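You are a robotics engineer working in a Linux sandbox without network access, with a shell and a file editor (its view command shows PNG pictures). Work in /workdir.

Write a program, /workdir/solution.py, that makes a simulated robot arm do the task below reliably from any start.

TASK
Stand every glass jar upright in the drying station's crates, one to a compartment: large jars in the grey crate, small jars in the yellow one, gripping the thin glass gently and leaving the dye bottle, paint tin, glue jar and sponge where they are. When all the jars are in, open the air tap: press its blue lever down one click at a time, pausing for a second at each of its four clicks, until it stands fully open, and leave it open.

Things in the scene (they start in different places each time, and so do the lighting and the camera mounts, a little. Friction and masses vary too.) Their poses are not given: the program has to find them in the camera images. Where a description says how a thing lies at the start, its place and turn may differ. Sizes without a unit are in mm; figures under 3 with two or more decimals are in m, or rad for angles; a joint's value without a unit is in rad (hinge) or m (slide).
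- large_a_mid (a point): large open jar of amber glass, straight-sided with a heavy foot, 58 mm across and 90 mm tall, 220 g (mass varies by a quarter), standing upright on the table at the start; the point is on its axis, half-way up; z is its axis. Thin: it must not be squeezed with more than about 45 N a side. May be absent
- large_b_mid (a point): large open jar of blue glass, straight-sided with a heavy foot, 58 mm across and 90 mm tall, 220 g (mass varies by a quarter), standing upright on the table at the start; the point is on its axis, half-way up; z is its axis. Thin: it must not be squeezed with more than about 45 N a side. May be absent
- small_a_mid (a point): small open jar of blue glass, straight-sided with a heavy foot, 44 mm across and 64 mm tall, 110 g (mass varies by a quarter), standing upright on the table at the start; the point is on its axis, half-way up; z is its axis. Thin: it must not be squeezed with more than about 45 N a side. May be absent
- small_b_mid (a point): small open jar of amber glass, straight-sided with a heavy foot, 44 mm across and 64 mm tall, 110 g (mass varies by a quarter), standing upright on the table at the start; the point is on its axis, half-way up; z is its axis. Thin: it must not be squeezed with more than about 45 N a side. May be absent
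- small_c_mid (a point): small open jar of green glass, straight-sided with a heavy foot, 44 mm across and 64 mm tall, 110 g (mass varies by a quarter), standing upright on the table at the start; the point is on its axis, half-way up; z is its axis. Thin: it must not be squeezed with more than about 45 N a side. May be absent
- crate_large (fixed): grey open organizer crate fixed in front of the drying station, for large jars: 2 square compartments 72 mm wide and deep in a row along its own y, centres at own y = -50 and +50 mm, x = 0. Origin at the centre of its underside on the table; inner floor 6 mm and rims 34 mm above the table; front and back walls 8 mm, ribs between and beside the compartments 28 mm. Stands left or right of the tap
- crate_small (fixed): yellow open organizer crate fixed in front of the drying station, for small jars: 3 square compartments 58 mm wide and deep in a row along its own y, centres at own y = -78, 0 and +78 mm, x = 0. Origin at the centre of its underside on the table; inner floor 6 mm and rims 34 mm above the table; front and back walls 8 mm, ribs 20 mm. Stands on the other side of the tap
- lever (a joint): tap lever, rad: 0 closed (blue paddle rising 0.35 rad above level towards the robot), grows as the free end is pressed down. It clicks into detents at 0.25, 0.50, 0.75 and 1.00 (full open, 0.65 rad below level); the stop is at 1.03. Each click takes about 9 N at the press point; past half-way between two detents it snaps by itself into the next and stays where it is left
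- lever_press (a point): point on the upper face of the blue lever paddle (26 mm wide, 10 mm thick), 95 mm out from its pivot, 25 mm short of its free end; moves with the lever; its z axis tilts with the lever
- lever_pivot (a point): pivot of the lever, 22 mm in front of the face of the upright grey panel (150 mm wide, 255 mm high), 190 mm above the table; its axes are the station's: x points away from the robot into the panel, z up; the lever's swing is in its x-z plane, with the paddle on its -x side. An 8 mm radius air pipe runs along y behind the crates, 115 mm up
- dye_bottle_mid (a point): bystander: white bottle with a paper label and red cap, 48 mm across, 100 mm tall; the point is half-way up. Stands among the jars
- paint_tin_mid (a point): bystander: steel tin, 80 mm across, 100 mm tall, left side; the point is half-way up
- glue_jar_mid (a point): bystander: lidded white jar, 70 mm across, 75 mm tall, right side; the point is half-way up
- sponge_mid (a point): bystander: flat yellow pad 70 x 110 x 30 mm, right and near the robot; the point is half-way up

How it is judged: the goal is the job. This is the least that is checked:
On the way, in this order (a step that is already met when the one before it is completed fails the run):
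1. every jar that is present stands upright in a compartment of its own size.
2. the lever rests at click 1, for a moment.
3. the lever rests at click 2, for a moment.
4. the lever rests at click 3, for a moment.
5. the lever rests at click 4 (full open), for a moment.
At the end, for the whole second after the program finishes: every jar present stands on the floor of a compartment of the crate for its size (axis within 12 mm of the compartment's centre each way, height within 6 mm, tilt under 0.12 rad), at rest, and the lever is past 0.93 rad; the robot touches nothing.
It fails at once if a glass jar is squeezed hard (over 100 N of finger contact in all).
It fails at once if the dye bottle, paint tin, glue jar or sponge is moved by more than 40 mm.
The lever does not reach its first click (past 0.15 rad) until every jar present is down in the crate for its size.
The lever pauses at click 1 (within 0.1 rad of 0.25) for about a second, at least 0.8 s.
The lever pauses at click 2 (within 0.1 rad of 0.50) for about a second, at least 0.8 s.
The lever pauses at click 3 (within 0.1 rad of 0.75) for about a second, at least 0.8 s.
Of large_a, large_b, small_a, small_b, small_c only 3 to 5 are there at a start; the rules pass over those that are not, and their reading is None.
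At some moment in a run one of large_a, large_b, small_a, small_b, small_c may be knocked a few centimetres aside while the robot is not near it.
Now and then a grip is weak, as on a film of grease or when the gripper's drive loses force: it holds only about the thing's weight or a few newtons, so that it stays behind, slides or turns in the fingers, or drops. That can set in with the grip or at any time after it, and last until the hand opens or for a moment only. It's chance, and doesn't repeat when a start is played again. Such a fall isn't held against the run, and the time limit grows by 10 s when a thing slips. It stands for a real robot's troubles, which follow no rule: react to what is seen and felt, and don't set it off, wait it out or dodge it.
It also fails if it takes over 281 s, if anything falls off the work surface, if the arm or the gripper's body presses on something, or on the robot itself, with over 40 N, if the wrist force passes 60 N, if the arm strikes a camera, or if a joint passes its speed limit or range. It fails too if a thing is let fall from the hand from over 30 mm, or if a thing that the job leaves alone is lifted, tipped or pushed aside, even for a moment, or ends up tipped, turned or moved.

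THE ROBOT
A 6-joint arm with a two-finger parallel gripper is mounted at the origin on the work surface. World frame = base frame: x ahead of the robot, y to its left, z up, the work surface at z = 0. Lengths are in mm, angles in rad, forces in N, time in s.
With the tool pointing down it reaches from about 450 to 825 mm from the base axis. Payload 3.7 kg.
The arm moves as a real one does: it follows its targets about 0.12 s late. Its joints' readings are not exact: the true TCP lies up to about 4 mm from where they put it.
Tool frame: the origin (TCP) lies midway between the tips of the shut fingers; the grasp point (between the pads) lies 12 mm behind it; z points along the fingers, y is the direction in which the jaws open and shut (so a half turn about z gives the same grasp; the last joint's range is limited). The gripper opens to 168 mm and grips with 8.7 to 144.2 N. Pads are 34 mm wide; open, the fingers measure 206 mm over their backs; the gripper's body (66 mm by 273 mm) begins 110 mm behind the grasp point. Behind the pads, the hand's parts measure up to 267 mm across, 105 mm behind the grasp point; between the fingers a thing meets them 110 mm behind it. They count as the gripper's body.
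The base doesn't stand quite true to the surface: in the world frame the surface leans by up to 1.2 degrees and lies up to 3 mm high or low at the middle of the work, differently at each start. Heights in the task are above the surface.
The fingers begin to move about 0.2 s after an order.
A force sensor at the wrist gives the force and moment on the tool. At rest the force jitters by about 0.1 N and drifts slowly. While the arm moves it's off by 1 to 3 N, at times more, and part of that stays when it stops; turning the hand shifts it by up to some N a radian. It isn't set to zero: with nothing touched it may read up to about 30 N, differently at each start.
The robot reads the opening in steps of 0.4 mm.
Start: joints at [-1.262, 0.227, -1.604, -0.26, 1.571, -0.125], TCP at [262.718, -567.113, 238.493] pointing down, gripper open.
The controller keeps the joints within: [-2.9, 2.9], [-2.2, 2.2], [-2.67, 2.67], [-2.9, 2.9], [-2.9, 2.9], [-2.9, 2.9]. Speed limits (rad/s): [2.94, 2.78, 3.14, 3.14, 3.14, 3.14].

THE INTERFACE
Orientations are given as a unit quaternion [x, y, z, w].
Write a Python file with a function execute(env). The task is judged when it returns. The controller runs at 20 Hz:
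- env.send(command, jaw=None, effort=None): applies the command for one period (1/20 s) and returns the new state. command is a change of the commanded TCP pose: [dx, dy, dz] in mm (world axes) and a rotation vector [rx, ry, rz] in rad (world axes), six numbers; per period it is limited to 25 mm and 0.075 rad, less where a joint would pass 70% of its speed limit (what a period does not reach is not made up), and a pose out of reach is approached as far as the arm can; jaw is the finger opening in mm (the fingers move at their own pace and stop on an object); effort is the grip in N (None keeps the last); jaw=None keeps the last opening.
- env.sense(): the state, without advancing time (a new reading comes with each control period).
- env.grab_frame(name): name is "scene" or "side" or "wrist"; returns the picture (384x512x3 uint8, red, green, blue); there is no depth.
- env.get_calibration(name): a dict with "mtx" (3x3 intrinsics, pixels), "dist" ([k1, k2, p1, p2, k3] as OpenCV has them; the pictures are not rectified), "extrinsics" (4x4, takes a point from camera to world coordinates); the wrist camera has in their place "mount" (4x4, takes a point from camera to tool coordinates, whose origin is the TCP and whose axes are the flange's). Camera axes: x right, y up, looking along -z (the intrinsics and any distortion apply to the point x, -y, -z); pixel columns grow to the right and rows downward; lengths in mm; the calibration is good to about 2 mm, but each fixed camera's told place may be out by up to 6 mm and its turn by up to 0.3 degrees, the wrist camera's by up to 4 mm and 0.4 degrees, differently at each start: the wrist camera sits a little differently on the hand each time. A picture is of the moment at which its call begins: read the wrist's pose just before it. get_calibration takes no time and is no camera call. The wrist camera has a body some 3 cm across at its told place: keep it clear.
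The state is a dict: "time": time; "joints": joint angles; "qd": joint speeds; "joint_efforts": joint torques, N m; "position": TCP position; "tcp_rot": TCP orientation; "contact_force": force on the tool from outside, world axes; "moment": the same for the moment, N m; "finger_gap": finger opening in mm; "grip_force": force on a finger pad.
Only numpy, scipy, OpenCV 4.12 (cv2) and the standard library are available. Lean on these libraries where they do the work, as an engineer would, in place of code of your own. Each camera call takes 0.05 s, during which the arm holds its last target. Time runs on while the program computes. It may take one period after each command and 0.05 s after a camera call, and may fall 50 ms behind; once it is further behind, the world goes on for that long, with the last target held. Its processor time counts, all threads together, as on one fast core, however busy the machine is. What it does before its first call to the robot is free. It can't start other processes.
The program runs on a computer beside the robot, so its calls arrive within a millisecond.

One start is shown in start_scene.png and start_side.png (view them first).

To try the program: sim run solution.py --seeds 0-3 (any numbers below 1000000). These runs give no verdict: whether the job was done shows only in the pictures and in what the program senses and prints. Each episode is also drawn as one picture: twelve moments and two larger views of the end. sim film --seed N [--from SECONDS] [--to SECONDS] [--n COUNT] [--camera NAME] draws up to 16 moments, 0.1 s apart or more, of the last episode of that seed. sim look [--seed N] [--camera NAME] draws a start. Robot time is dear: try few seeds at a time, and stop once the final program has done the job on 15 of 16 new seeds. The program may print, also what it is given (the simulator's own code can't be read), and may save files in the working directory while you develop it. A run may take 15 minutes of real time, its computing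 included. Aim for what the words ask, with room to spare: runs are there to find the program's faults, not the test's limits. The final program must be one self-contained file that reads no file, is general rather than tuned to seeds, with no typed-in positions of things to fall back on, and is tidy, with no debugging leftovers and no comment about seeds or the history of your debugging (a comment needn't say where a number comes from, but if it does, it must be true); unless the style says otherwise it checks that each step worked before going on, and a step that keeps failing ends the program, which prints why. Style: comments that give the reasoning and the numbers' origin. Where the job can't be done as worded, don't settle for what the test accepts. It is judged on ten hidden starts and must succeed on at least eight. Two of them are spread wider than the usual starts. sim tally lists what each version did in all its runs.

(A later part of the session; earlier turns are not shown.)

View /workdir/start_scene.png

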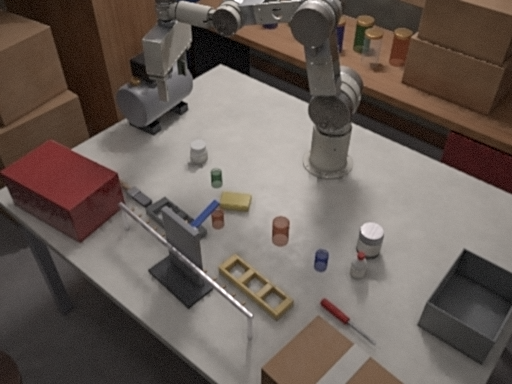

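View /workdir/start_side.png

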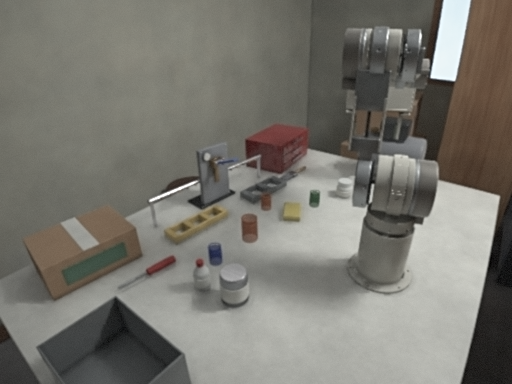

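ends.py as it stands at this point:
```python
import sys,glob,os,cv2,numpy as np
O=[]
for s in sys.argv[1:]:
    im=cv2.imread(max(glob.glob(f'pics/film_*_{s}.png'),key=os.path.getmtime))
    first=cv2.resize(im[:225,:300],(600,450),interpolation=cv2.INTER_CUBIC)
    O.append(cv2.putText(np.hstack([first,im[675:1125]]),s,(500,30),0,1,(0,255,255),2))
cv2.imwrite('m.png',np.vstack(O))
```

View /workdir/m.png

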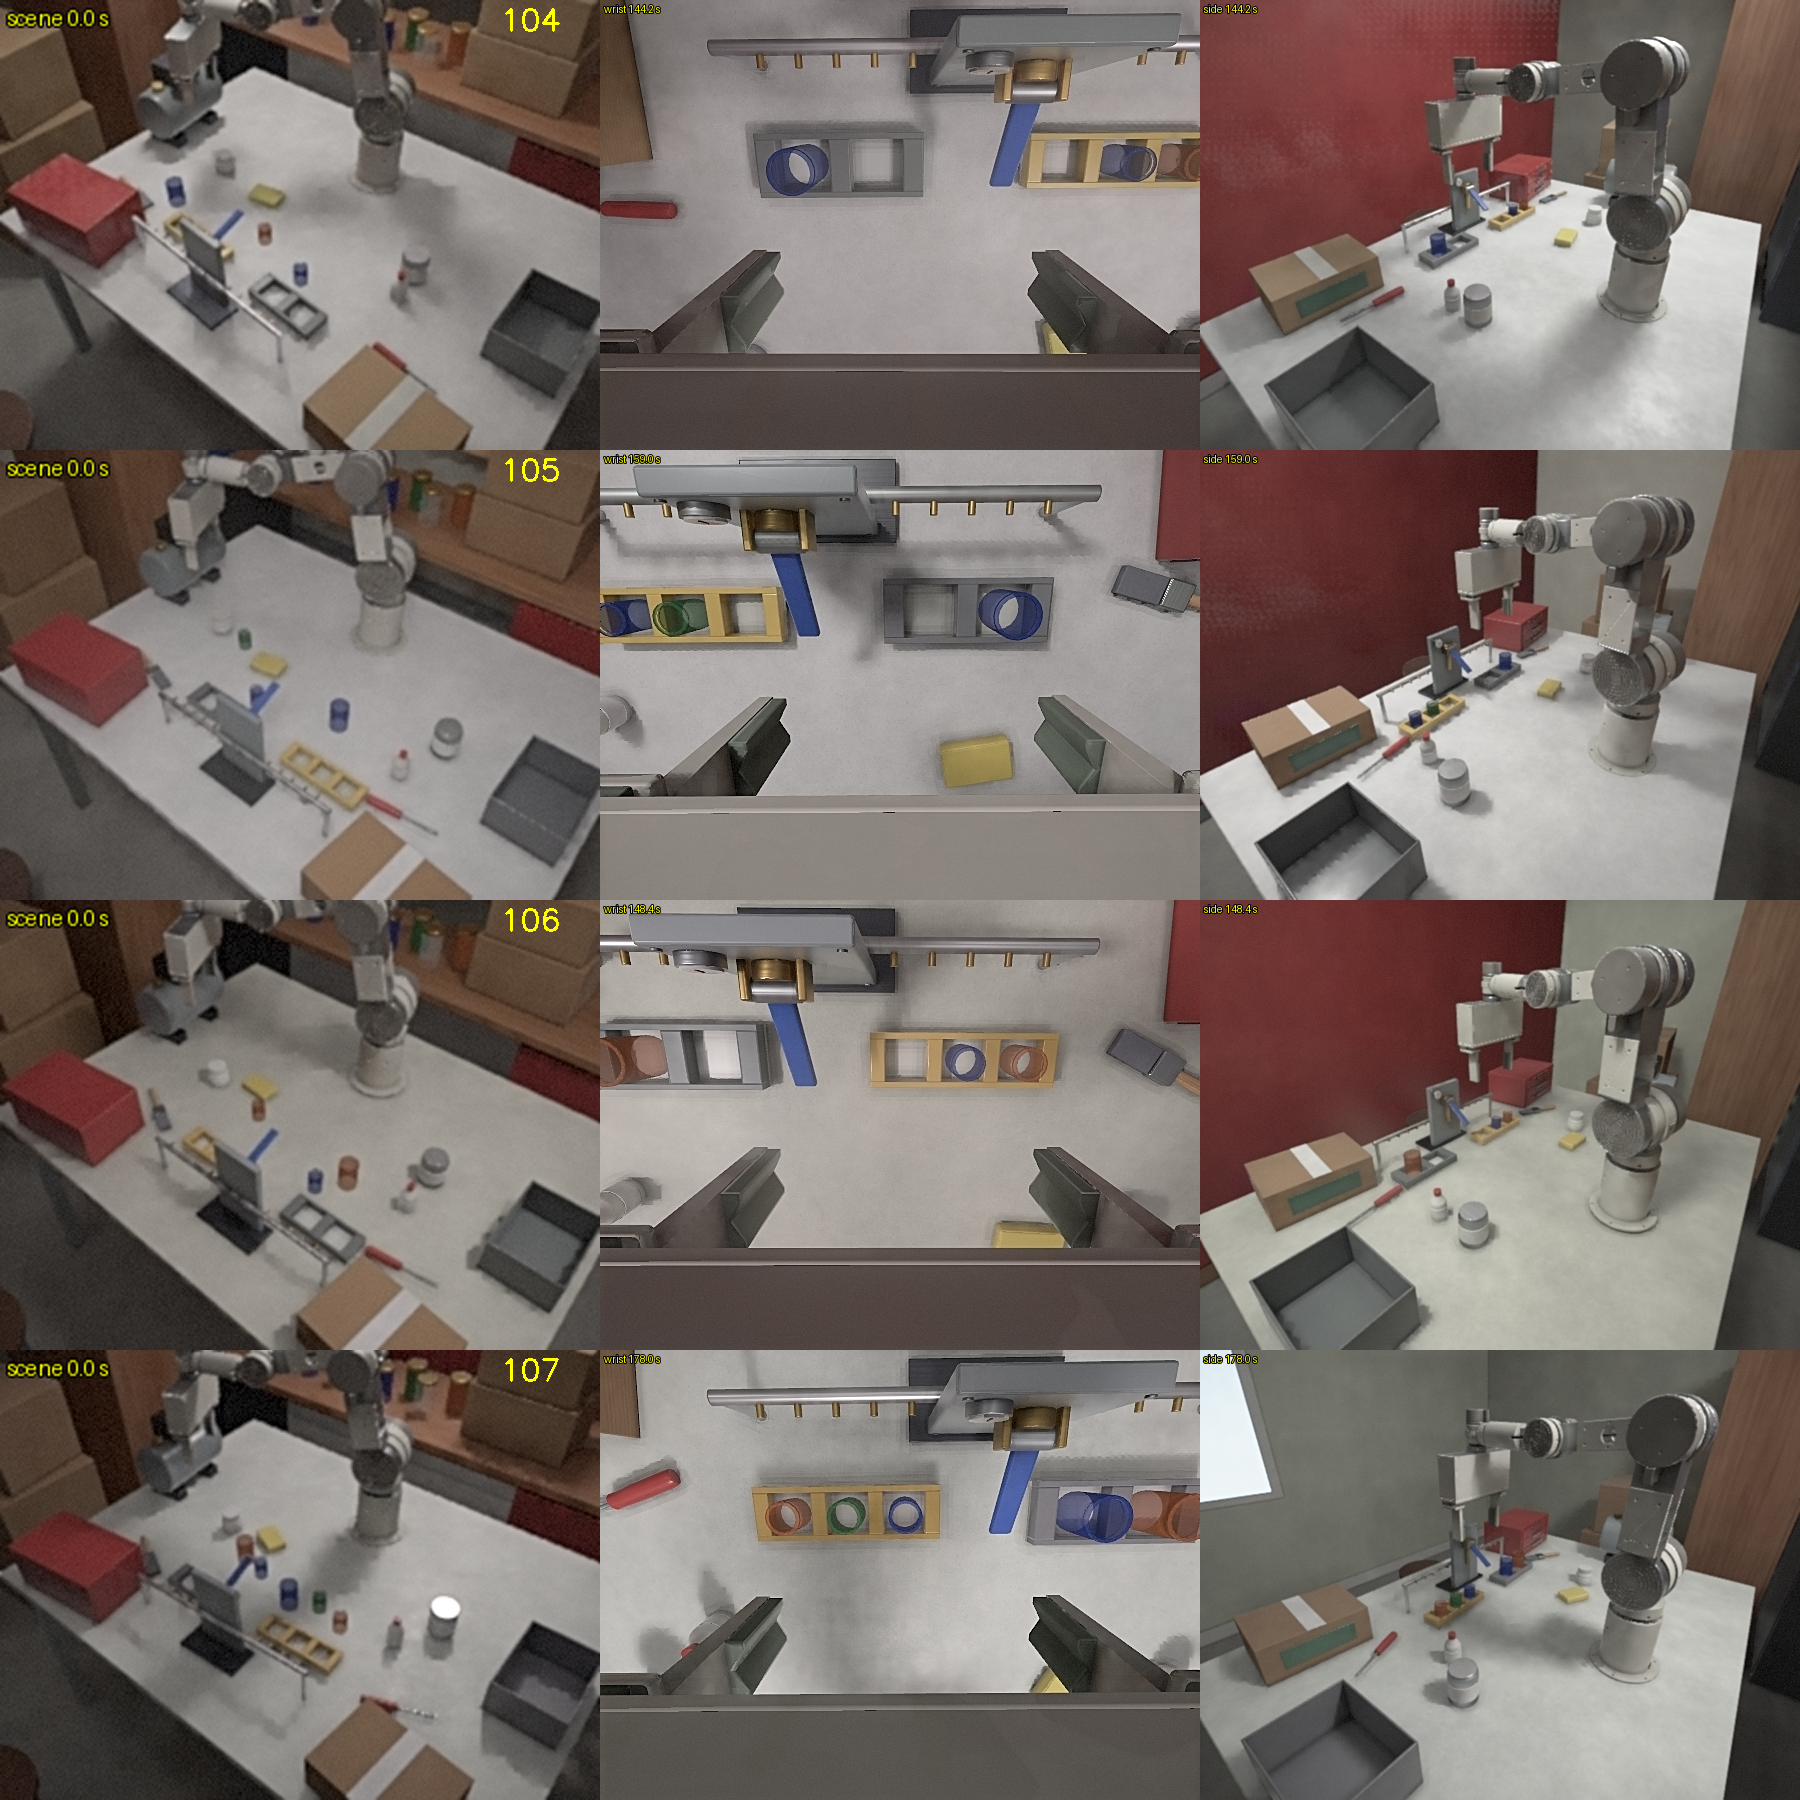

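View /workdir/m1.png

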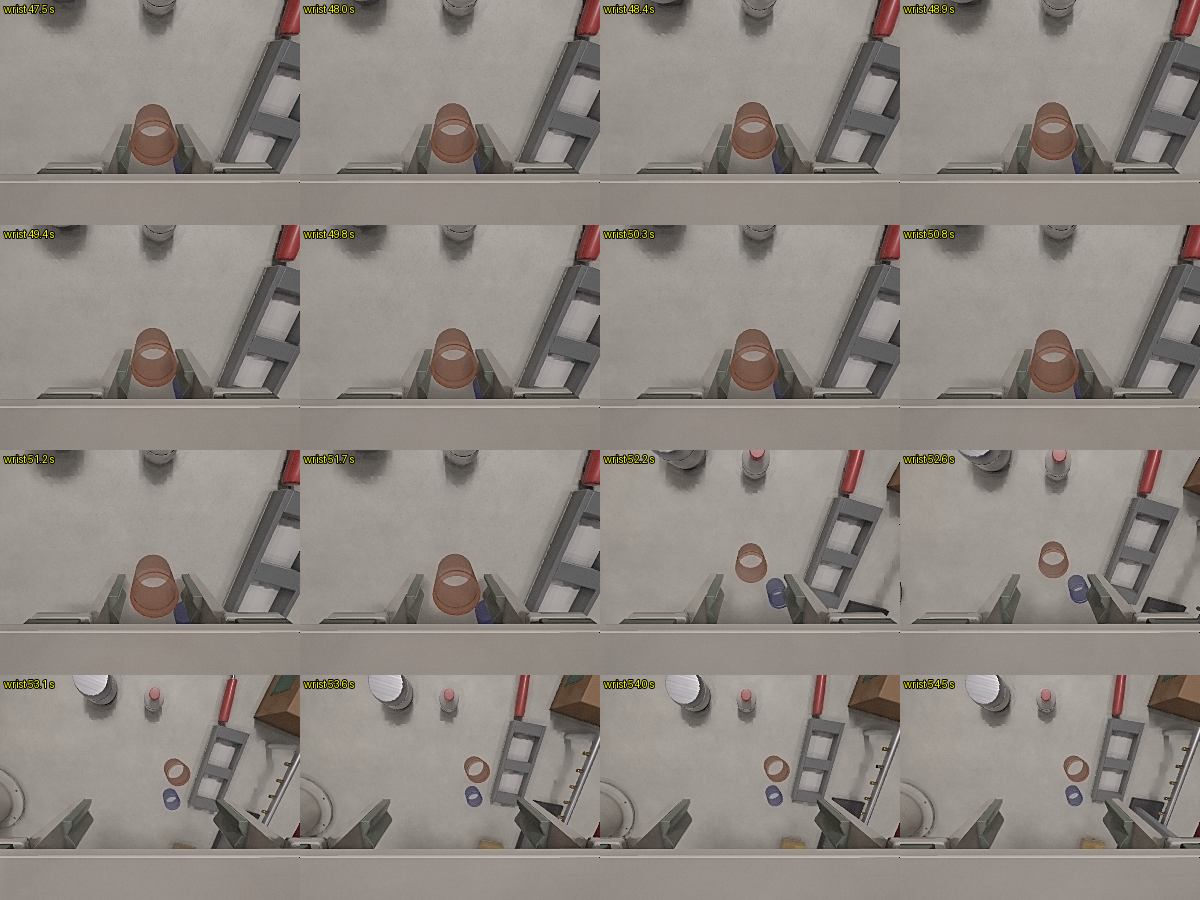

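```bash
cd /workdir && md5sum solution.py && sim run solution.py --seeds 108-111 | grep -v "lever at click" && python ends.py 108 109 110 111
```

View /workdir/m.png

```text
41a0df5e4bb7cc2560fa01f150a4e2b8  solution.py
seed 108: ran (163.8 s, 6.8 s of it while the program computed)
  peaks (forces smoothed over 0.04 s; joint_speed as a share of its limit): {'wrist_N': 27.05, 'joint_speed': 0.39}
  printed:
      40.9 s  found: large blue jar, small amber jar, small green jar, large amber jar
      63.2 s  the small green jar stands in its crate
      66.1 s  the large blue jar is 35 mm from where it was
      84.5 s  the large blue jar stands in its crate
     106.7 s  the small amber jar stands in its crate
     128.7 s  the large amber jar stands in its crate
     162.4 s  the tap is fully open (1.01 rad)
seed 109: ran (144.68 s, 6.13 s of it while the program computed)
  peaks (forces smoothed over 0.04 s; joint_speed as a share of its limit): {'wrist_N': 28.31, 'joint_speed': 0.39}
  printed:
      40.8 s  found: large blue jar, large amber jar, small blue jar
      65.2 s  the small blue jar stands in its crate
      85.7 s  the large amber jar stands in its crate
     109.5 s  the large blue jar stands in its crate
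     143.3 s  the tap is fully open (0.99 rad)
seed 110: ran (188.55 s, 8.25 s of it while the program computed)
  peaks (forces smoothed over 0.04 s; joint_speed as a share of its limit): {'wrist_N': 27.42, 'joint_speed': 0.38}
  printed:
      42.4 s  found: small amber jar, large amber jar, small green jar, large blue jar
      64.5 s  the small amber jar stands in its crate
      74.8 s  the large amber jar did not come up firmly
      97.5 s  the large amber jar stands in its crate
     108.9 s  the large blue jar did not come up firmly
     133.3 s  the large blue jar stands in its crate
     154.3 s  the small green jar stands in its crate
     187.2 s  the tap is fully open (1.01 rad)
seed 111: ran (143.83 s, 6.38 s of it while the program computed)
  peaks (forces smoothed over 0.04 s; joint_speed as a share of its limit): {'wrist_N': 28.14, 'joint_speed': 0.38}
  printed:
      41.4 s  found: large amber jar, large blue jar, small amber jar
      62.4 s  the large blue jar stands in its crate
      85.0 s  the small amber jar stands in its crate
     108.6 s  the large amber jar stands in its crate
     142.5 s  the tap is fully open (1.00 rad)
seed 108 drawn, picture: /workdir/pics/film_49_108.png
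seed 109 drawn, picture: /workdir/pics/film_49_109.png
seed 110 drawn, picture: /workdir/pics/film_49_110.png
seed 111 drawn, picture: /workdir/pics/film_49_111.png
4 run
```

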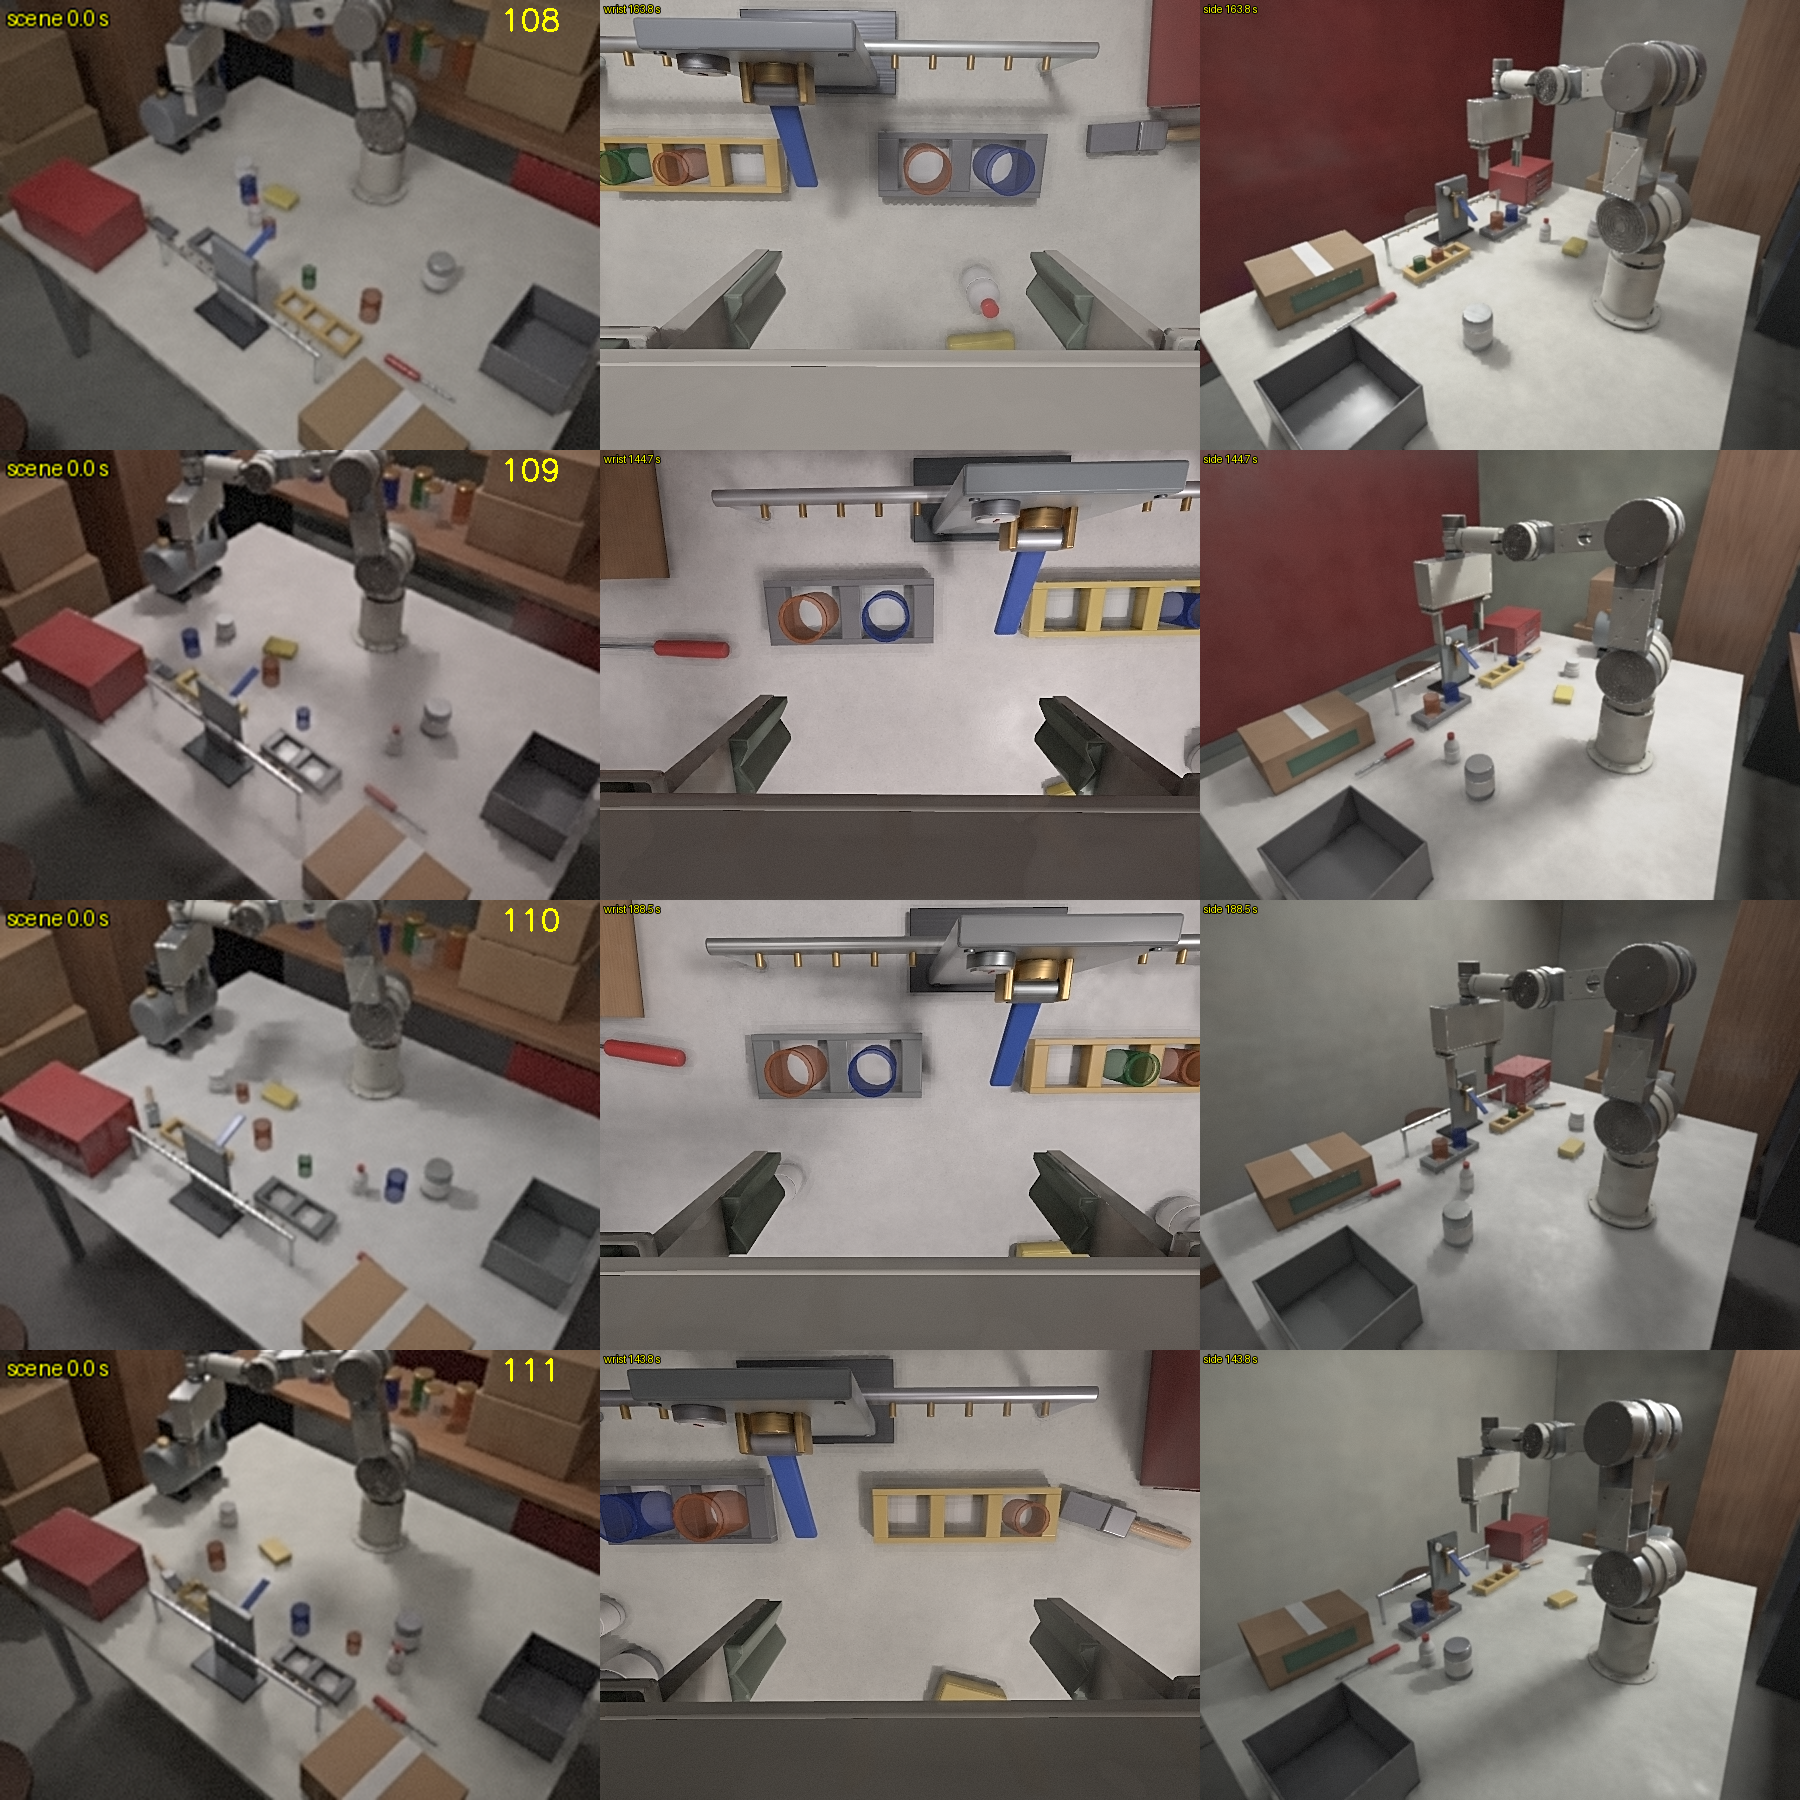

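```bash
cd /workdir && sim run solution.py --seeds 112-115 | grep -v "lever at click" && python ends.py 112 113 114 115
```

View /workdir/m.png

```text
seed 112: ran (225.47 s, 7.33 s of it while the program computed)
  peaks (forces smoothed over 0.04 s; joint_speed as a share of its limit): {'wrist_N': 27.69, 'joint_speed': 0.39}
  printed:
      41.8 s  found: large amber jar, small amber jar, small green jar, small blue jar, large blue jar
      66.8 s  the small amber jar stands in its crate
      91.9 s  the large blue jar stands in its crate
     117.1 s  the small green jar stands in its crate
     127.3 s  the small blue jar slipped or met something on the way
     144.4 s  the small blue jar slipped or met something on the way
     166.0 s  the small blue jar stands in its crate
     167.6 s  the large amber jar is 57 mm from where it was
     190.3 s  the large amber jar stands in its crate
     224.1 s  the tap is fully open (1.01 rad)
seed 113: ran (173.52 s, 6.37 s of it while the program computed)
  peaks (forces smoothed over 0.04 s; joint_speed as a share of its limit): {'wrist_N': 28.88, 'joint_speed': 0.4}
  printed:
      41.0 s  found: small amber jar, small green jar, large amber jar, small blue jar
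      60.4 s  the small blue jar stands in its crate
      83.8 s  the small green jar stands in its crate
     104.9 s  the large amber jar stands in its crate
     113.3 s  the small amber jar did not come up firmly
     138.8 s  the small amber jar stands in its crate
     172.2 s  the tap is fully open (0.99 rad)
seed 114: ran (144.71 s, 7.96 s of it while the program computed)
  peaks (forces smoothed over 0.04 s; joint_speed as a share of its limit): {'wrist_N': 27.29, 'joint_speed': 0.39}
  printed:
      42.9 s  found: small green jar, large amber jar, small blue jar
      62.7 s  the small green jar stands in its crate
      84.0 s  the large amber jar stands in its crate
     109.4 s  the small blue jar stands in its crate
     143.4 s  the tap is fully open (1.01 rad)
seed 115: ran (206.87 s, 8.38 s of it while the program computed)
  peaks (forces smoothed over 0.04 s; joint_speed as a share of its limit): {'wrist_N': 27.41, 'joint_speed': 0.42}
  printed:
      42.3 s  found: small blue jar, small green jar, small amber jar, large blue jar, large amber jar
      54.1 s  the small amber jar did not come up firmly
      75.4 s  the small amber jar stands in its crate
      84.4 s  the small green jar did not come up firmly
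     106.9 s  the small green jar stands in its crate
     109.1 s  the large amber jar is 52 mm from where it was
     126.5 s  the large amber jar stands in its crate
     147.3 s  the large blue jar stands in its crate
     172.0 s  the small blue jar stands in its crate
     205.5 s  the tap is fully open (1.01 rad)
seed 112 drawn, picture: /workdir/pics/film_53_112.png
seed 113 drawn, picture: /workdir/pics/film_53_113.png
seed 114 drawn, picture: /workdir/pics/film_53_114.png
seed 115 drawn, picture: /workdir/pics/film_53_115.png
4 run
```

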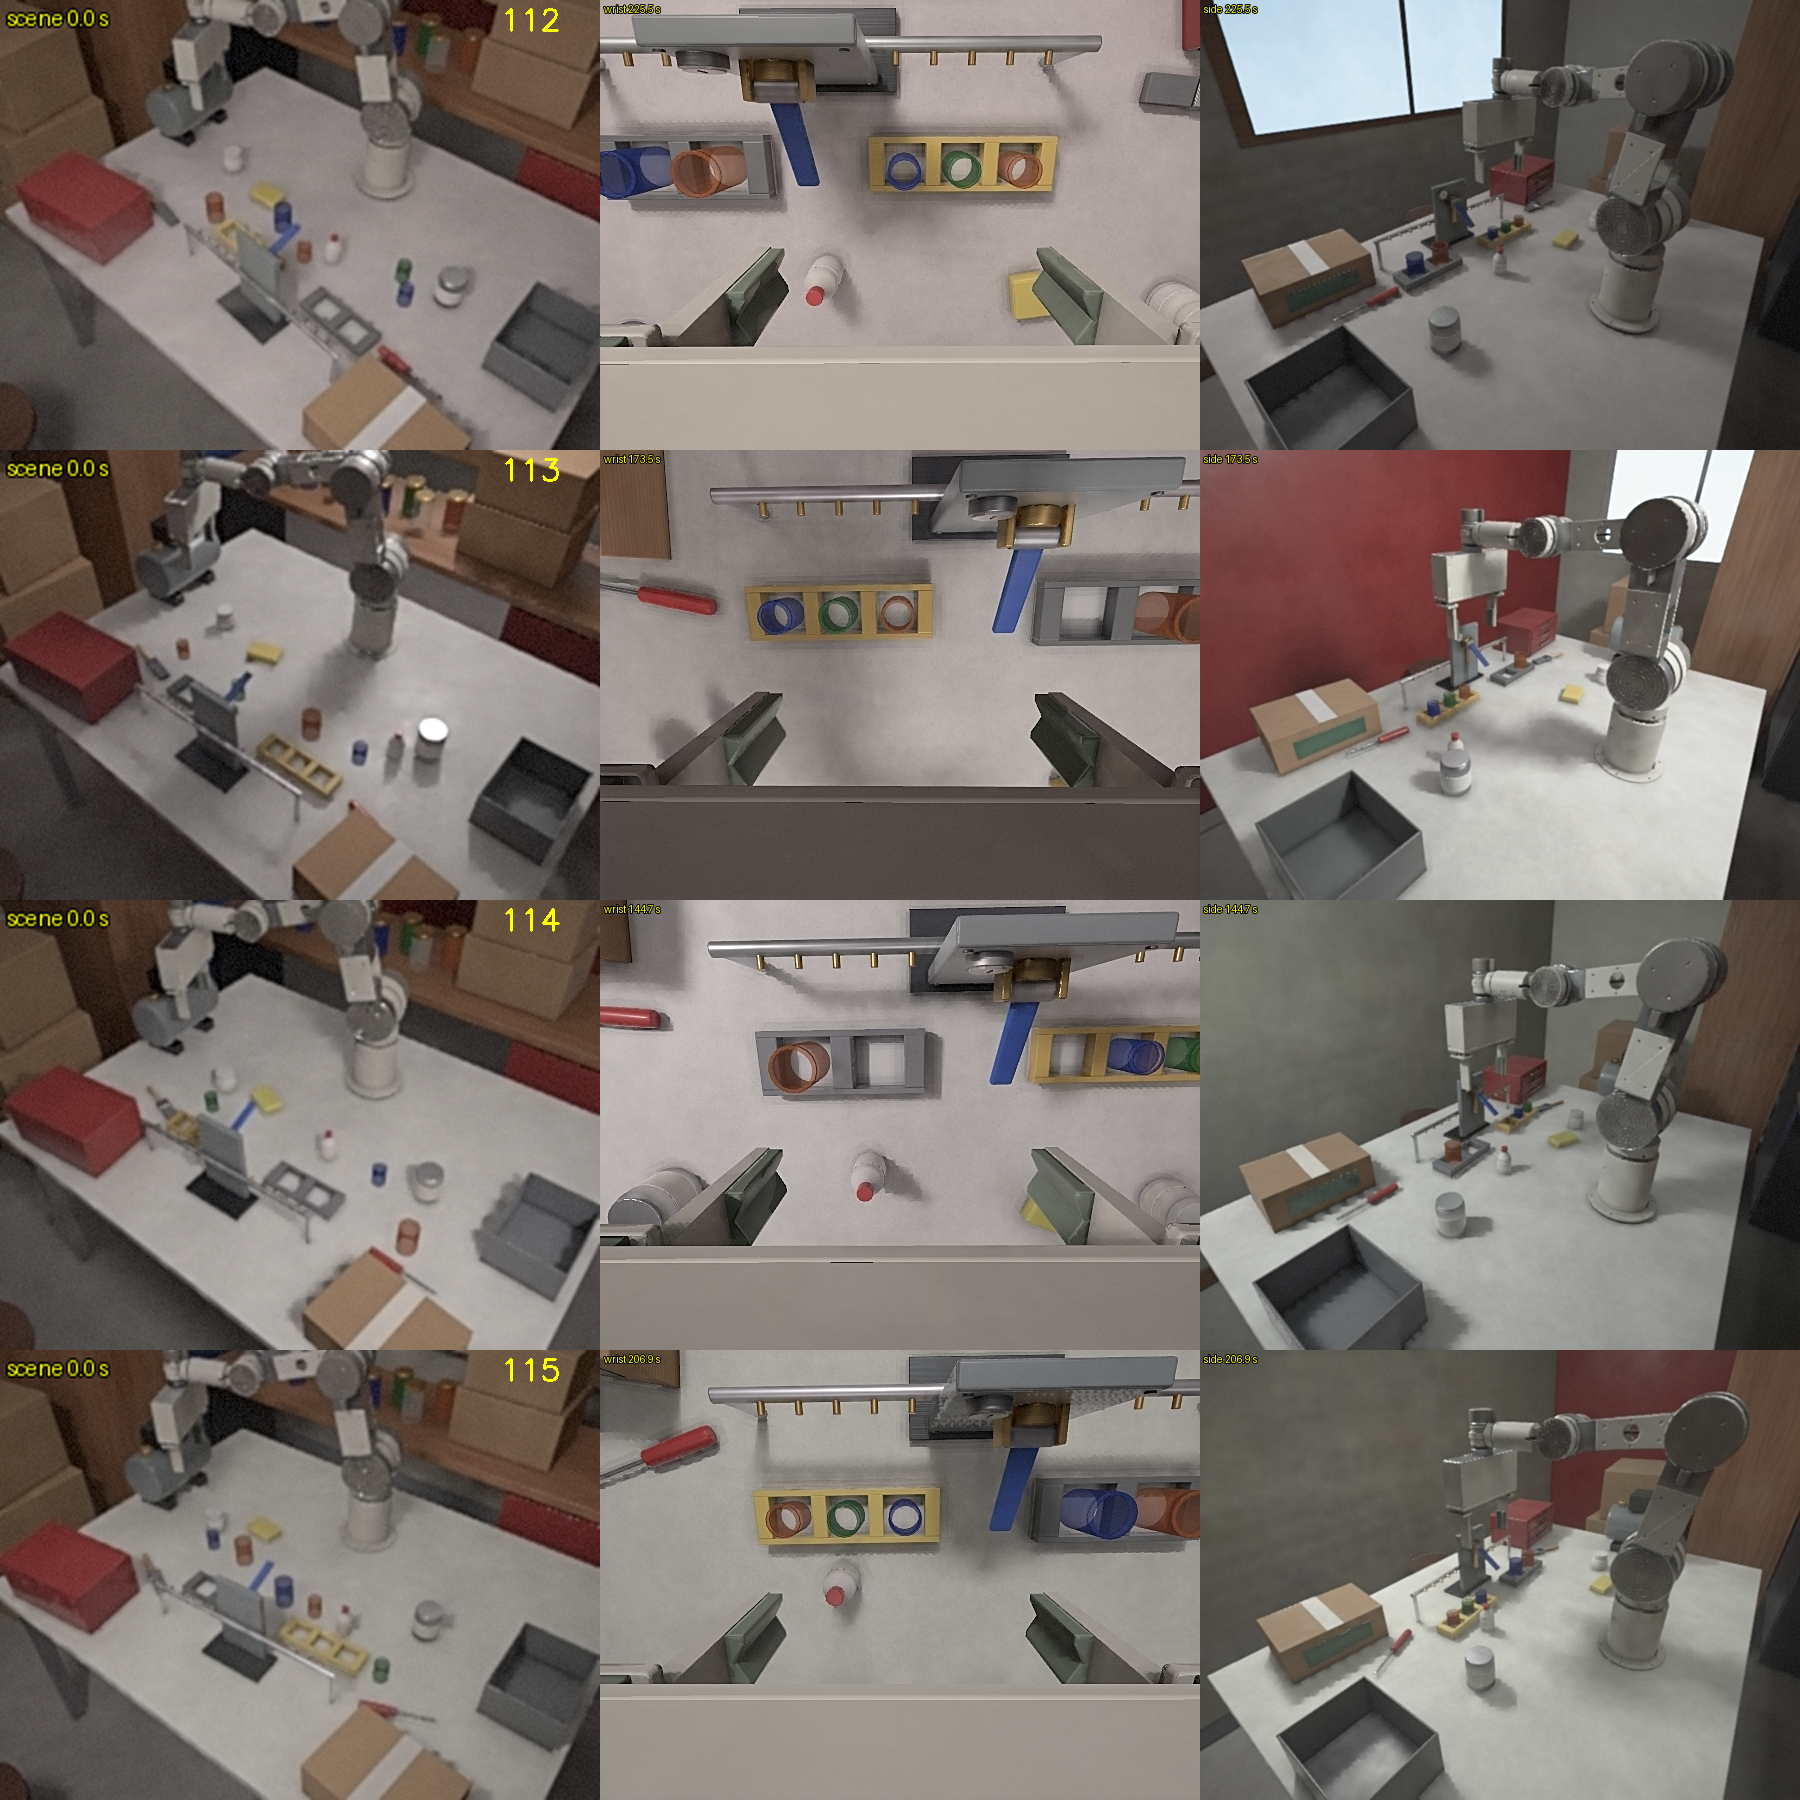

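```bash
cd /workdir && a=$(sim film --seed 112 --from 123 --to 127 --n 8 --camera wrist | sed 's/picture: //'); b=$(sim film --seed 112 --from 136 --to 144 --n 12 --camera wrist | sed 's/picture: //'); python -c "
import cv2,numpy as np;cv2.imwrite('m1.png',np.vstack([cv2.imread('$a'),cv2.imread('$b')]))"; sim run solution.py --seeds 116-119 | grep -v "lever at click" && python ends.py 116 117 118 119; sim tally | tail -3; md5sum solution.py
```

View /workdir/m.png

View /workdir/m1.png

```text
seed 116: ran (184.3 s, 7.35 s of it while the program computed)
  peaks (forces smoothed over 0.04 s; joint_speed as a share of its limit): {'wrist_N': 28.49, 'joint_speed': 0.37}
  printed:
      40.9 s  found: large amber jar, small amber jar, small blue jar
      51.7 s  the small amber jar did not come up firmly
      72.0 s  moved the small amber jar to free table
      90.4 s  the small amber jar stands in its crate
      93.2 s  the small blue jar is 67 mm from where it was
     103.4 s  the large amber jar did not come up firmly
     125.0 s  the large amber jar stands in its crate
     149.2 s  the small blue jar stands in its crate
     182.9 s  the tap is fully open (0.99 rad)
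seed 117: ran (167.61 s, 6.41 s of it while the program computed)
  peaks (forces smoothed over 0.04 s; joint_speed as a share of its limit): {'wrist_N': 27.85, 'joint_speed': 0.4}
  printed:
      41.0 s  found: small amber jar, large amber jar, small green jar, small blue jar
      62.2 s  the small green jar stands in its crate
      85.7 s  the small blue jar stands in its crate
      87.2 s  the large amber jar is 49 mm from where it was
     108.8 s  the large amber jar stands in its crate
     132.8 s  the small amber jar stands in its crate
     166.3 s  the tap is fully open (1.01 rad)
seed 118: ran (151.16 s, 6.31 s of it while the program computed)
  peaks (forces smoothed over 0.04 s; joint_speed as a share of its limit): {'wrist_N': 28.48, 'joint_speed': 0.45}
  printed:
      41.7 s  found: large amber jar, small amber jar, large blue jar
      67.0 s  the small amber jar is not seen standing in its compartment
      68.6 s  the large blue jar is 51 mm from where it was
      72.6 s  the small amber jar stands in its crate
      92.8 s  the large amber jar stands in its crate
     116.2 s  the large blue jar stands in its crate
     149.8 s  the tap is fully open (1.00 rad)
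seed 119: ran (162.17 s, 7.07 s of it while the program computed)
  peaks (forces smoothed over 0.04 s; joint_speed as a share of its limit): {'wrist_N': 28.24, 'joint_speed': 0.38}
  printed:
      42.3 s  found: large amber jar, small amber jar, small blue jar, large blue jar
      63.6 s  the small amber jar stands in its crate
      65.6 s  the small blue jar is 53 mm from where it was
      83.3 s  the large blue jar stands in its crate
     105.3 s  the large amber jar stands in its crate
     127.8 s  the small blue jar stands in its crate
     160.8 s  the tap is fully open (0.99 rad)
seed 116 drawn, picture: /workdir/pics/film_57_116.png
seed 117 drawn, picture: /workdir/pics/film_57_117.png
seed 118 drawn, picture: /workdir/pics/film_57_118.png
seed 119 drawn, picture: /workdir/pics/film_57_119.png
4 run
version 10, solution.py: 4 runs, on seeds 100-103; peak wrist force 61 N, highest fall 14 mm, largest shift of a thing to be left alone 0 mm
version 11, dev2.py: 4 runs, on seeds 5,103; peak wrist force 49 N, highest fall 17 mm, largest shift of a thing to be left alone 20 mm
version 12, solution.py as it stands: 16 runs, on seeds 104-119; peak wrist force 29 N, highest fall 0 mm, largest shift of a thing to be left alone 0 mm
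41a0df5e4bb7cc2560fa01f150a4e2b8  solution.py
```

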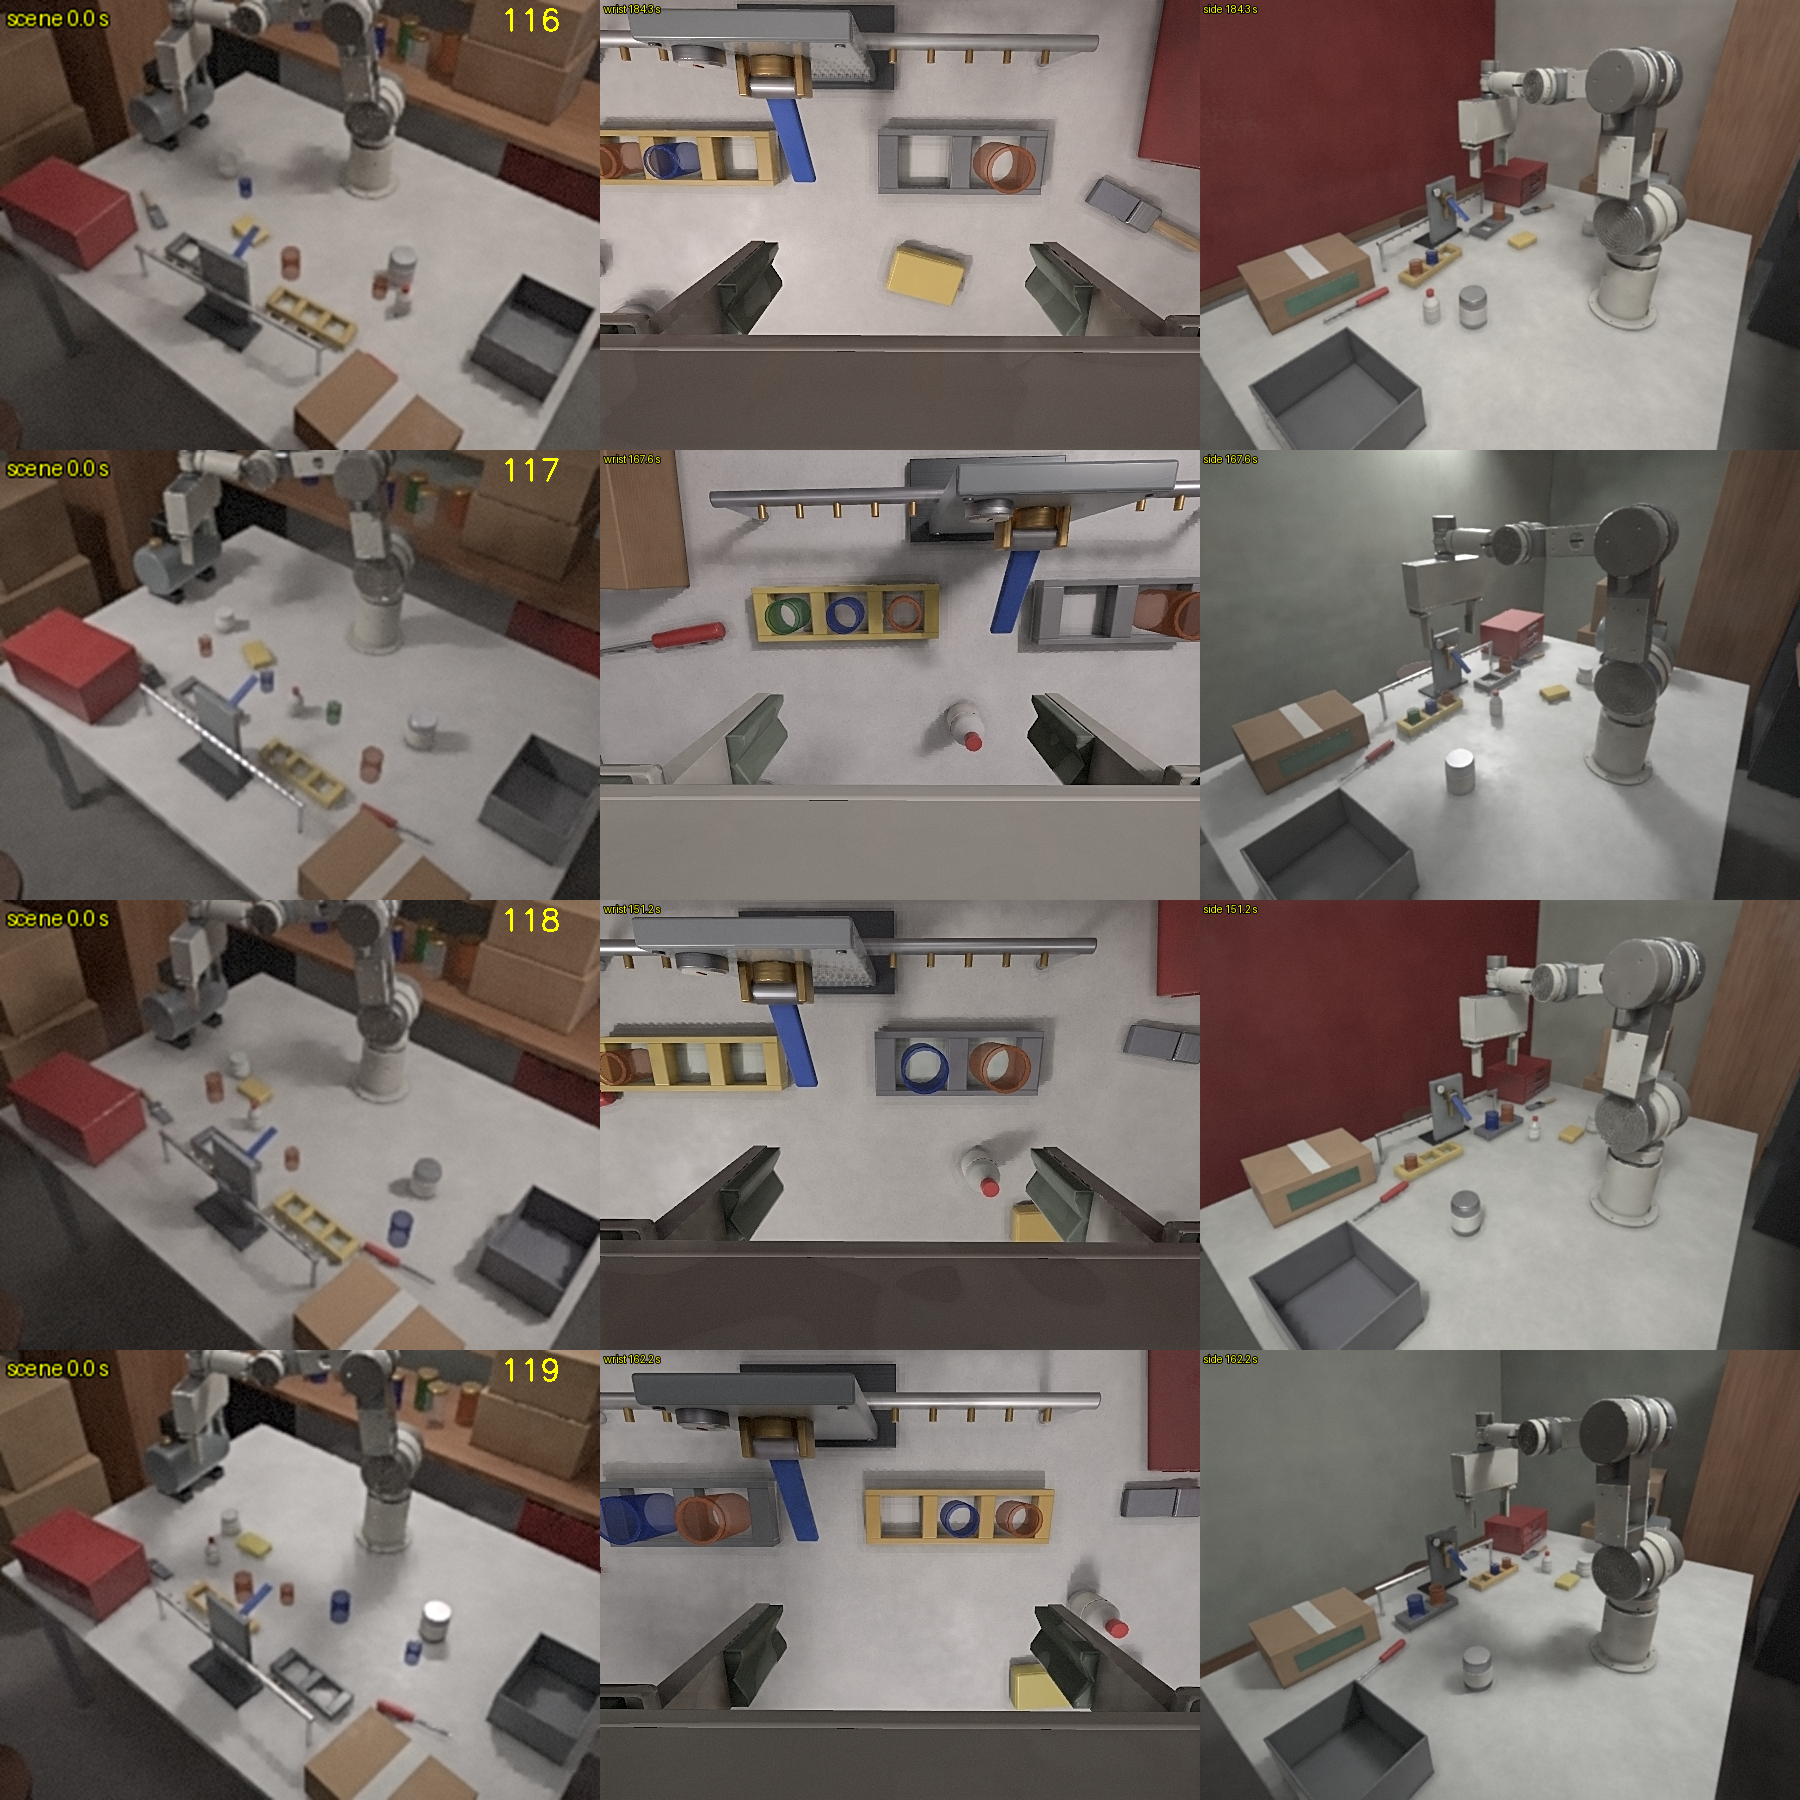

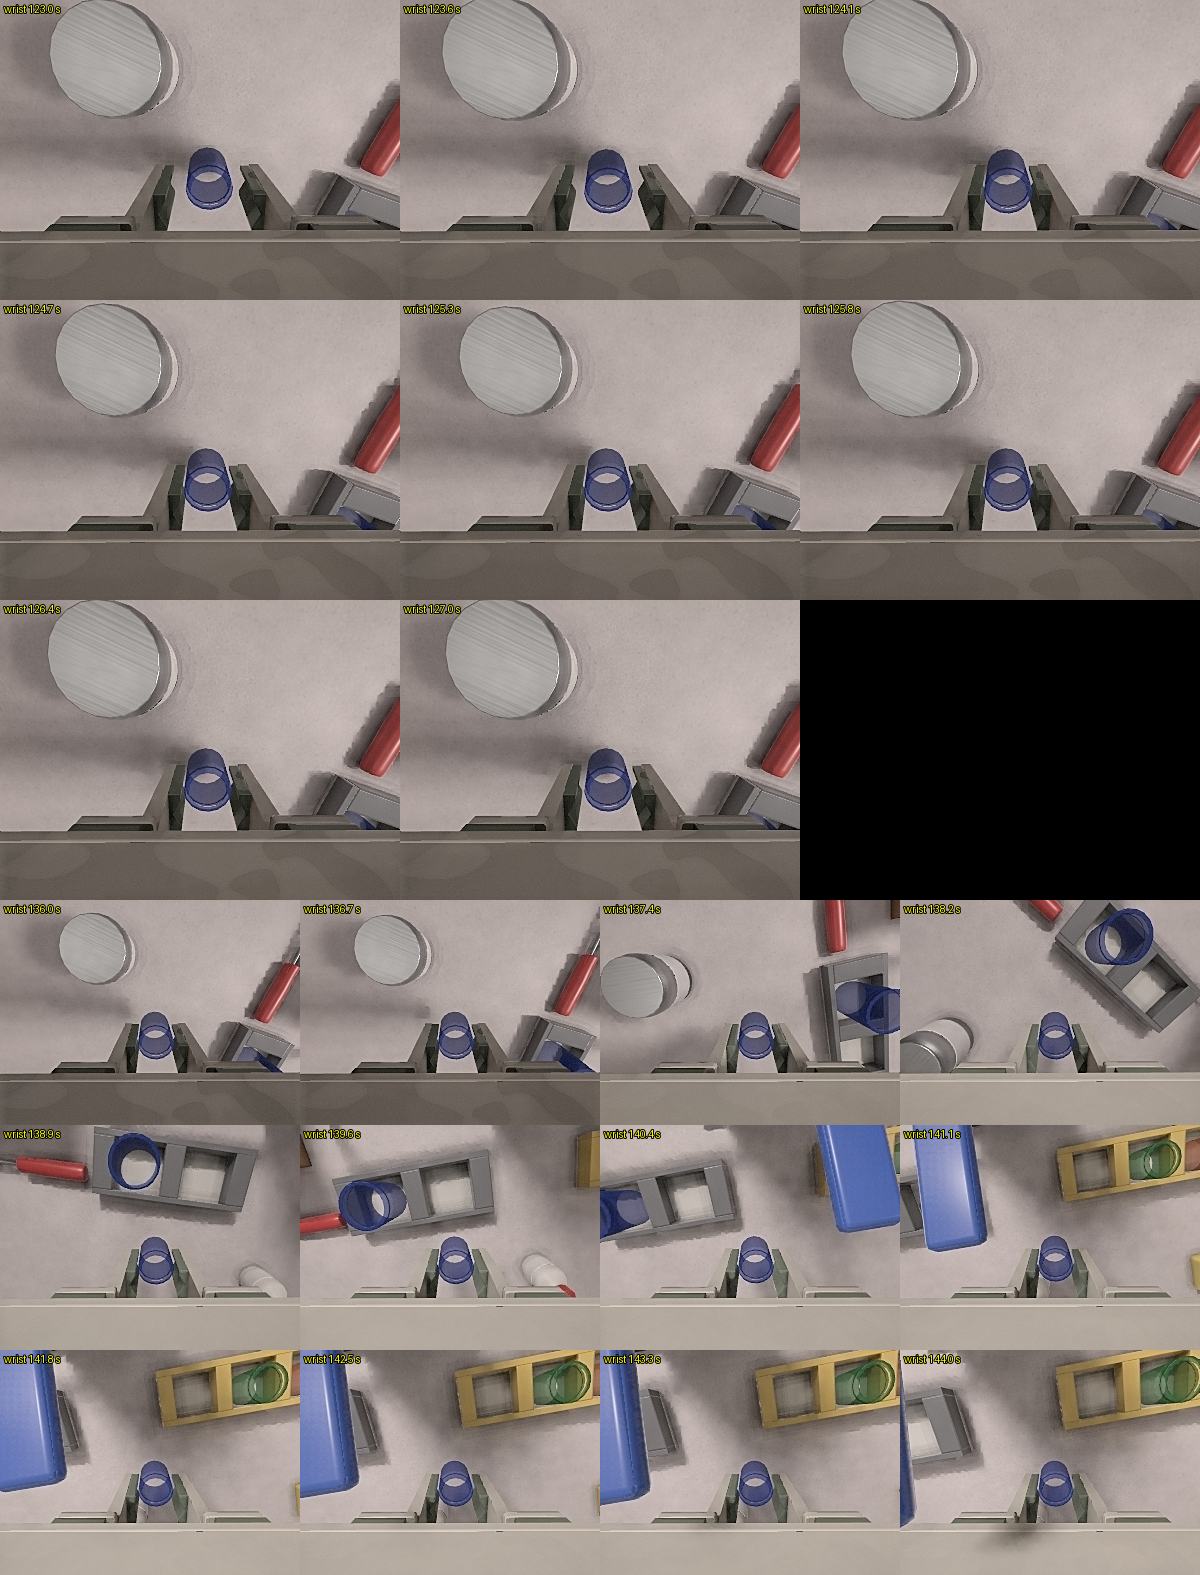

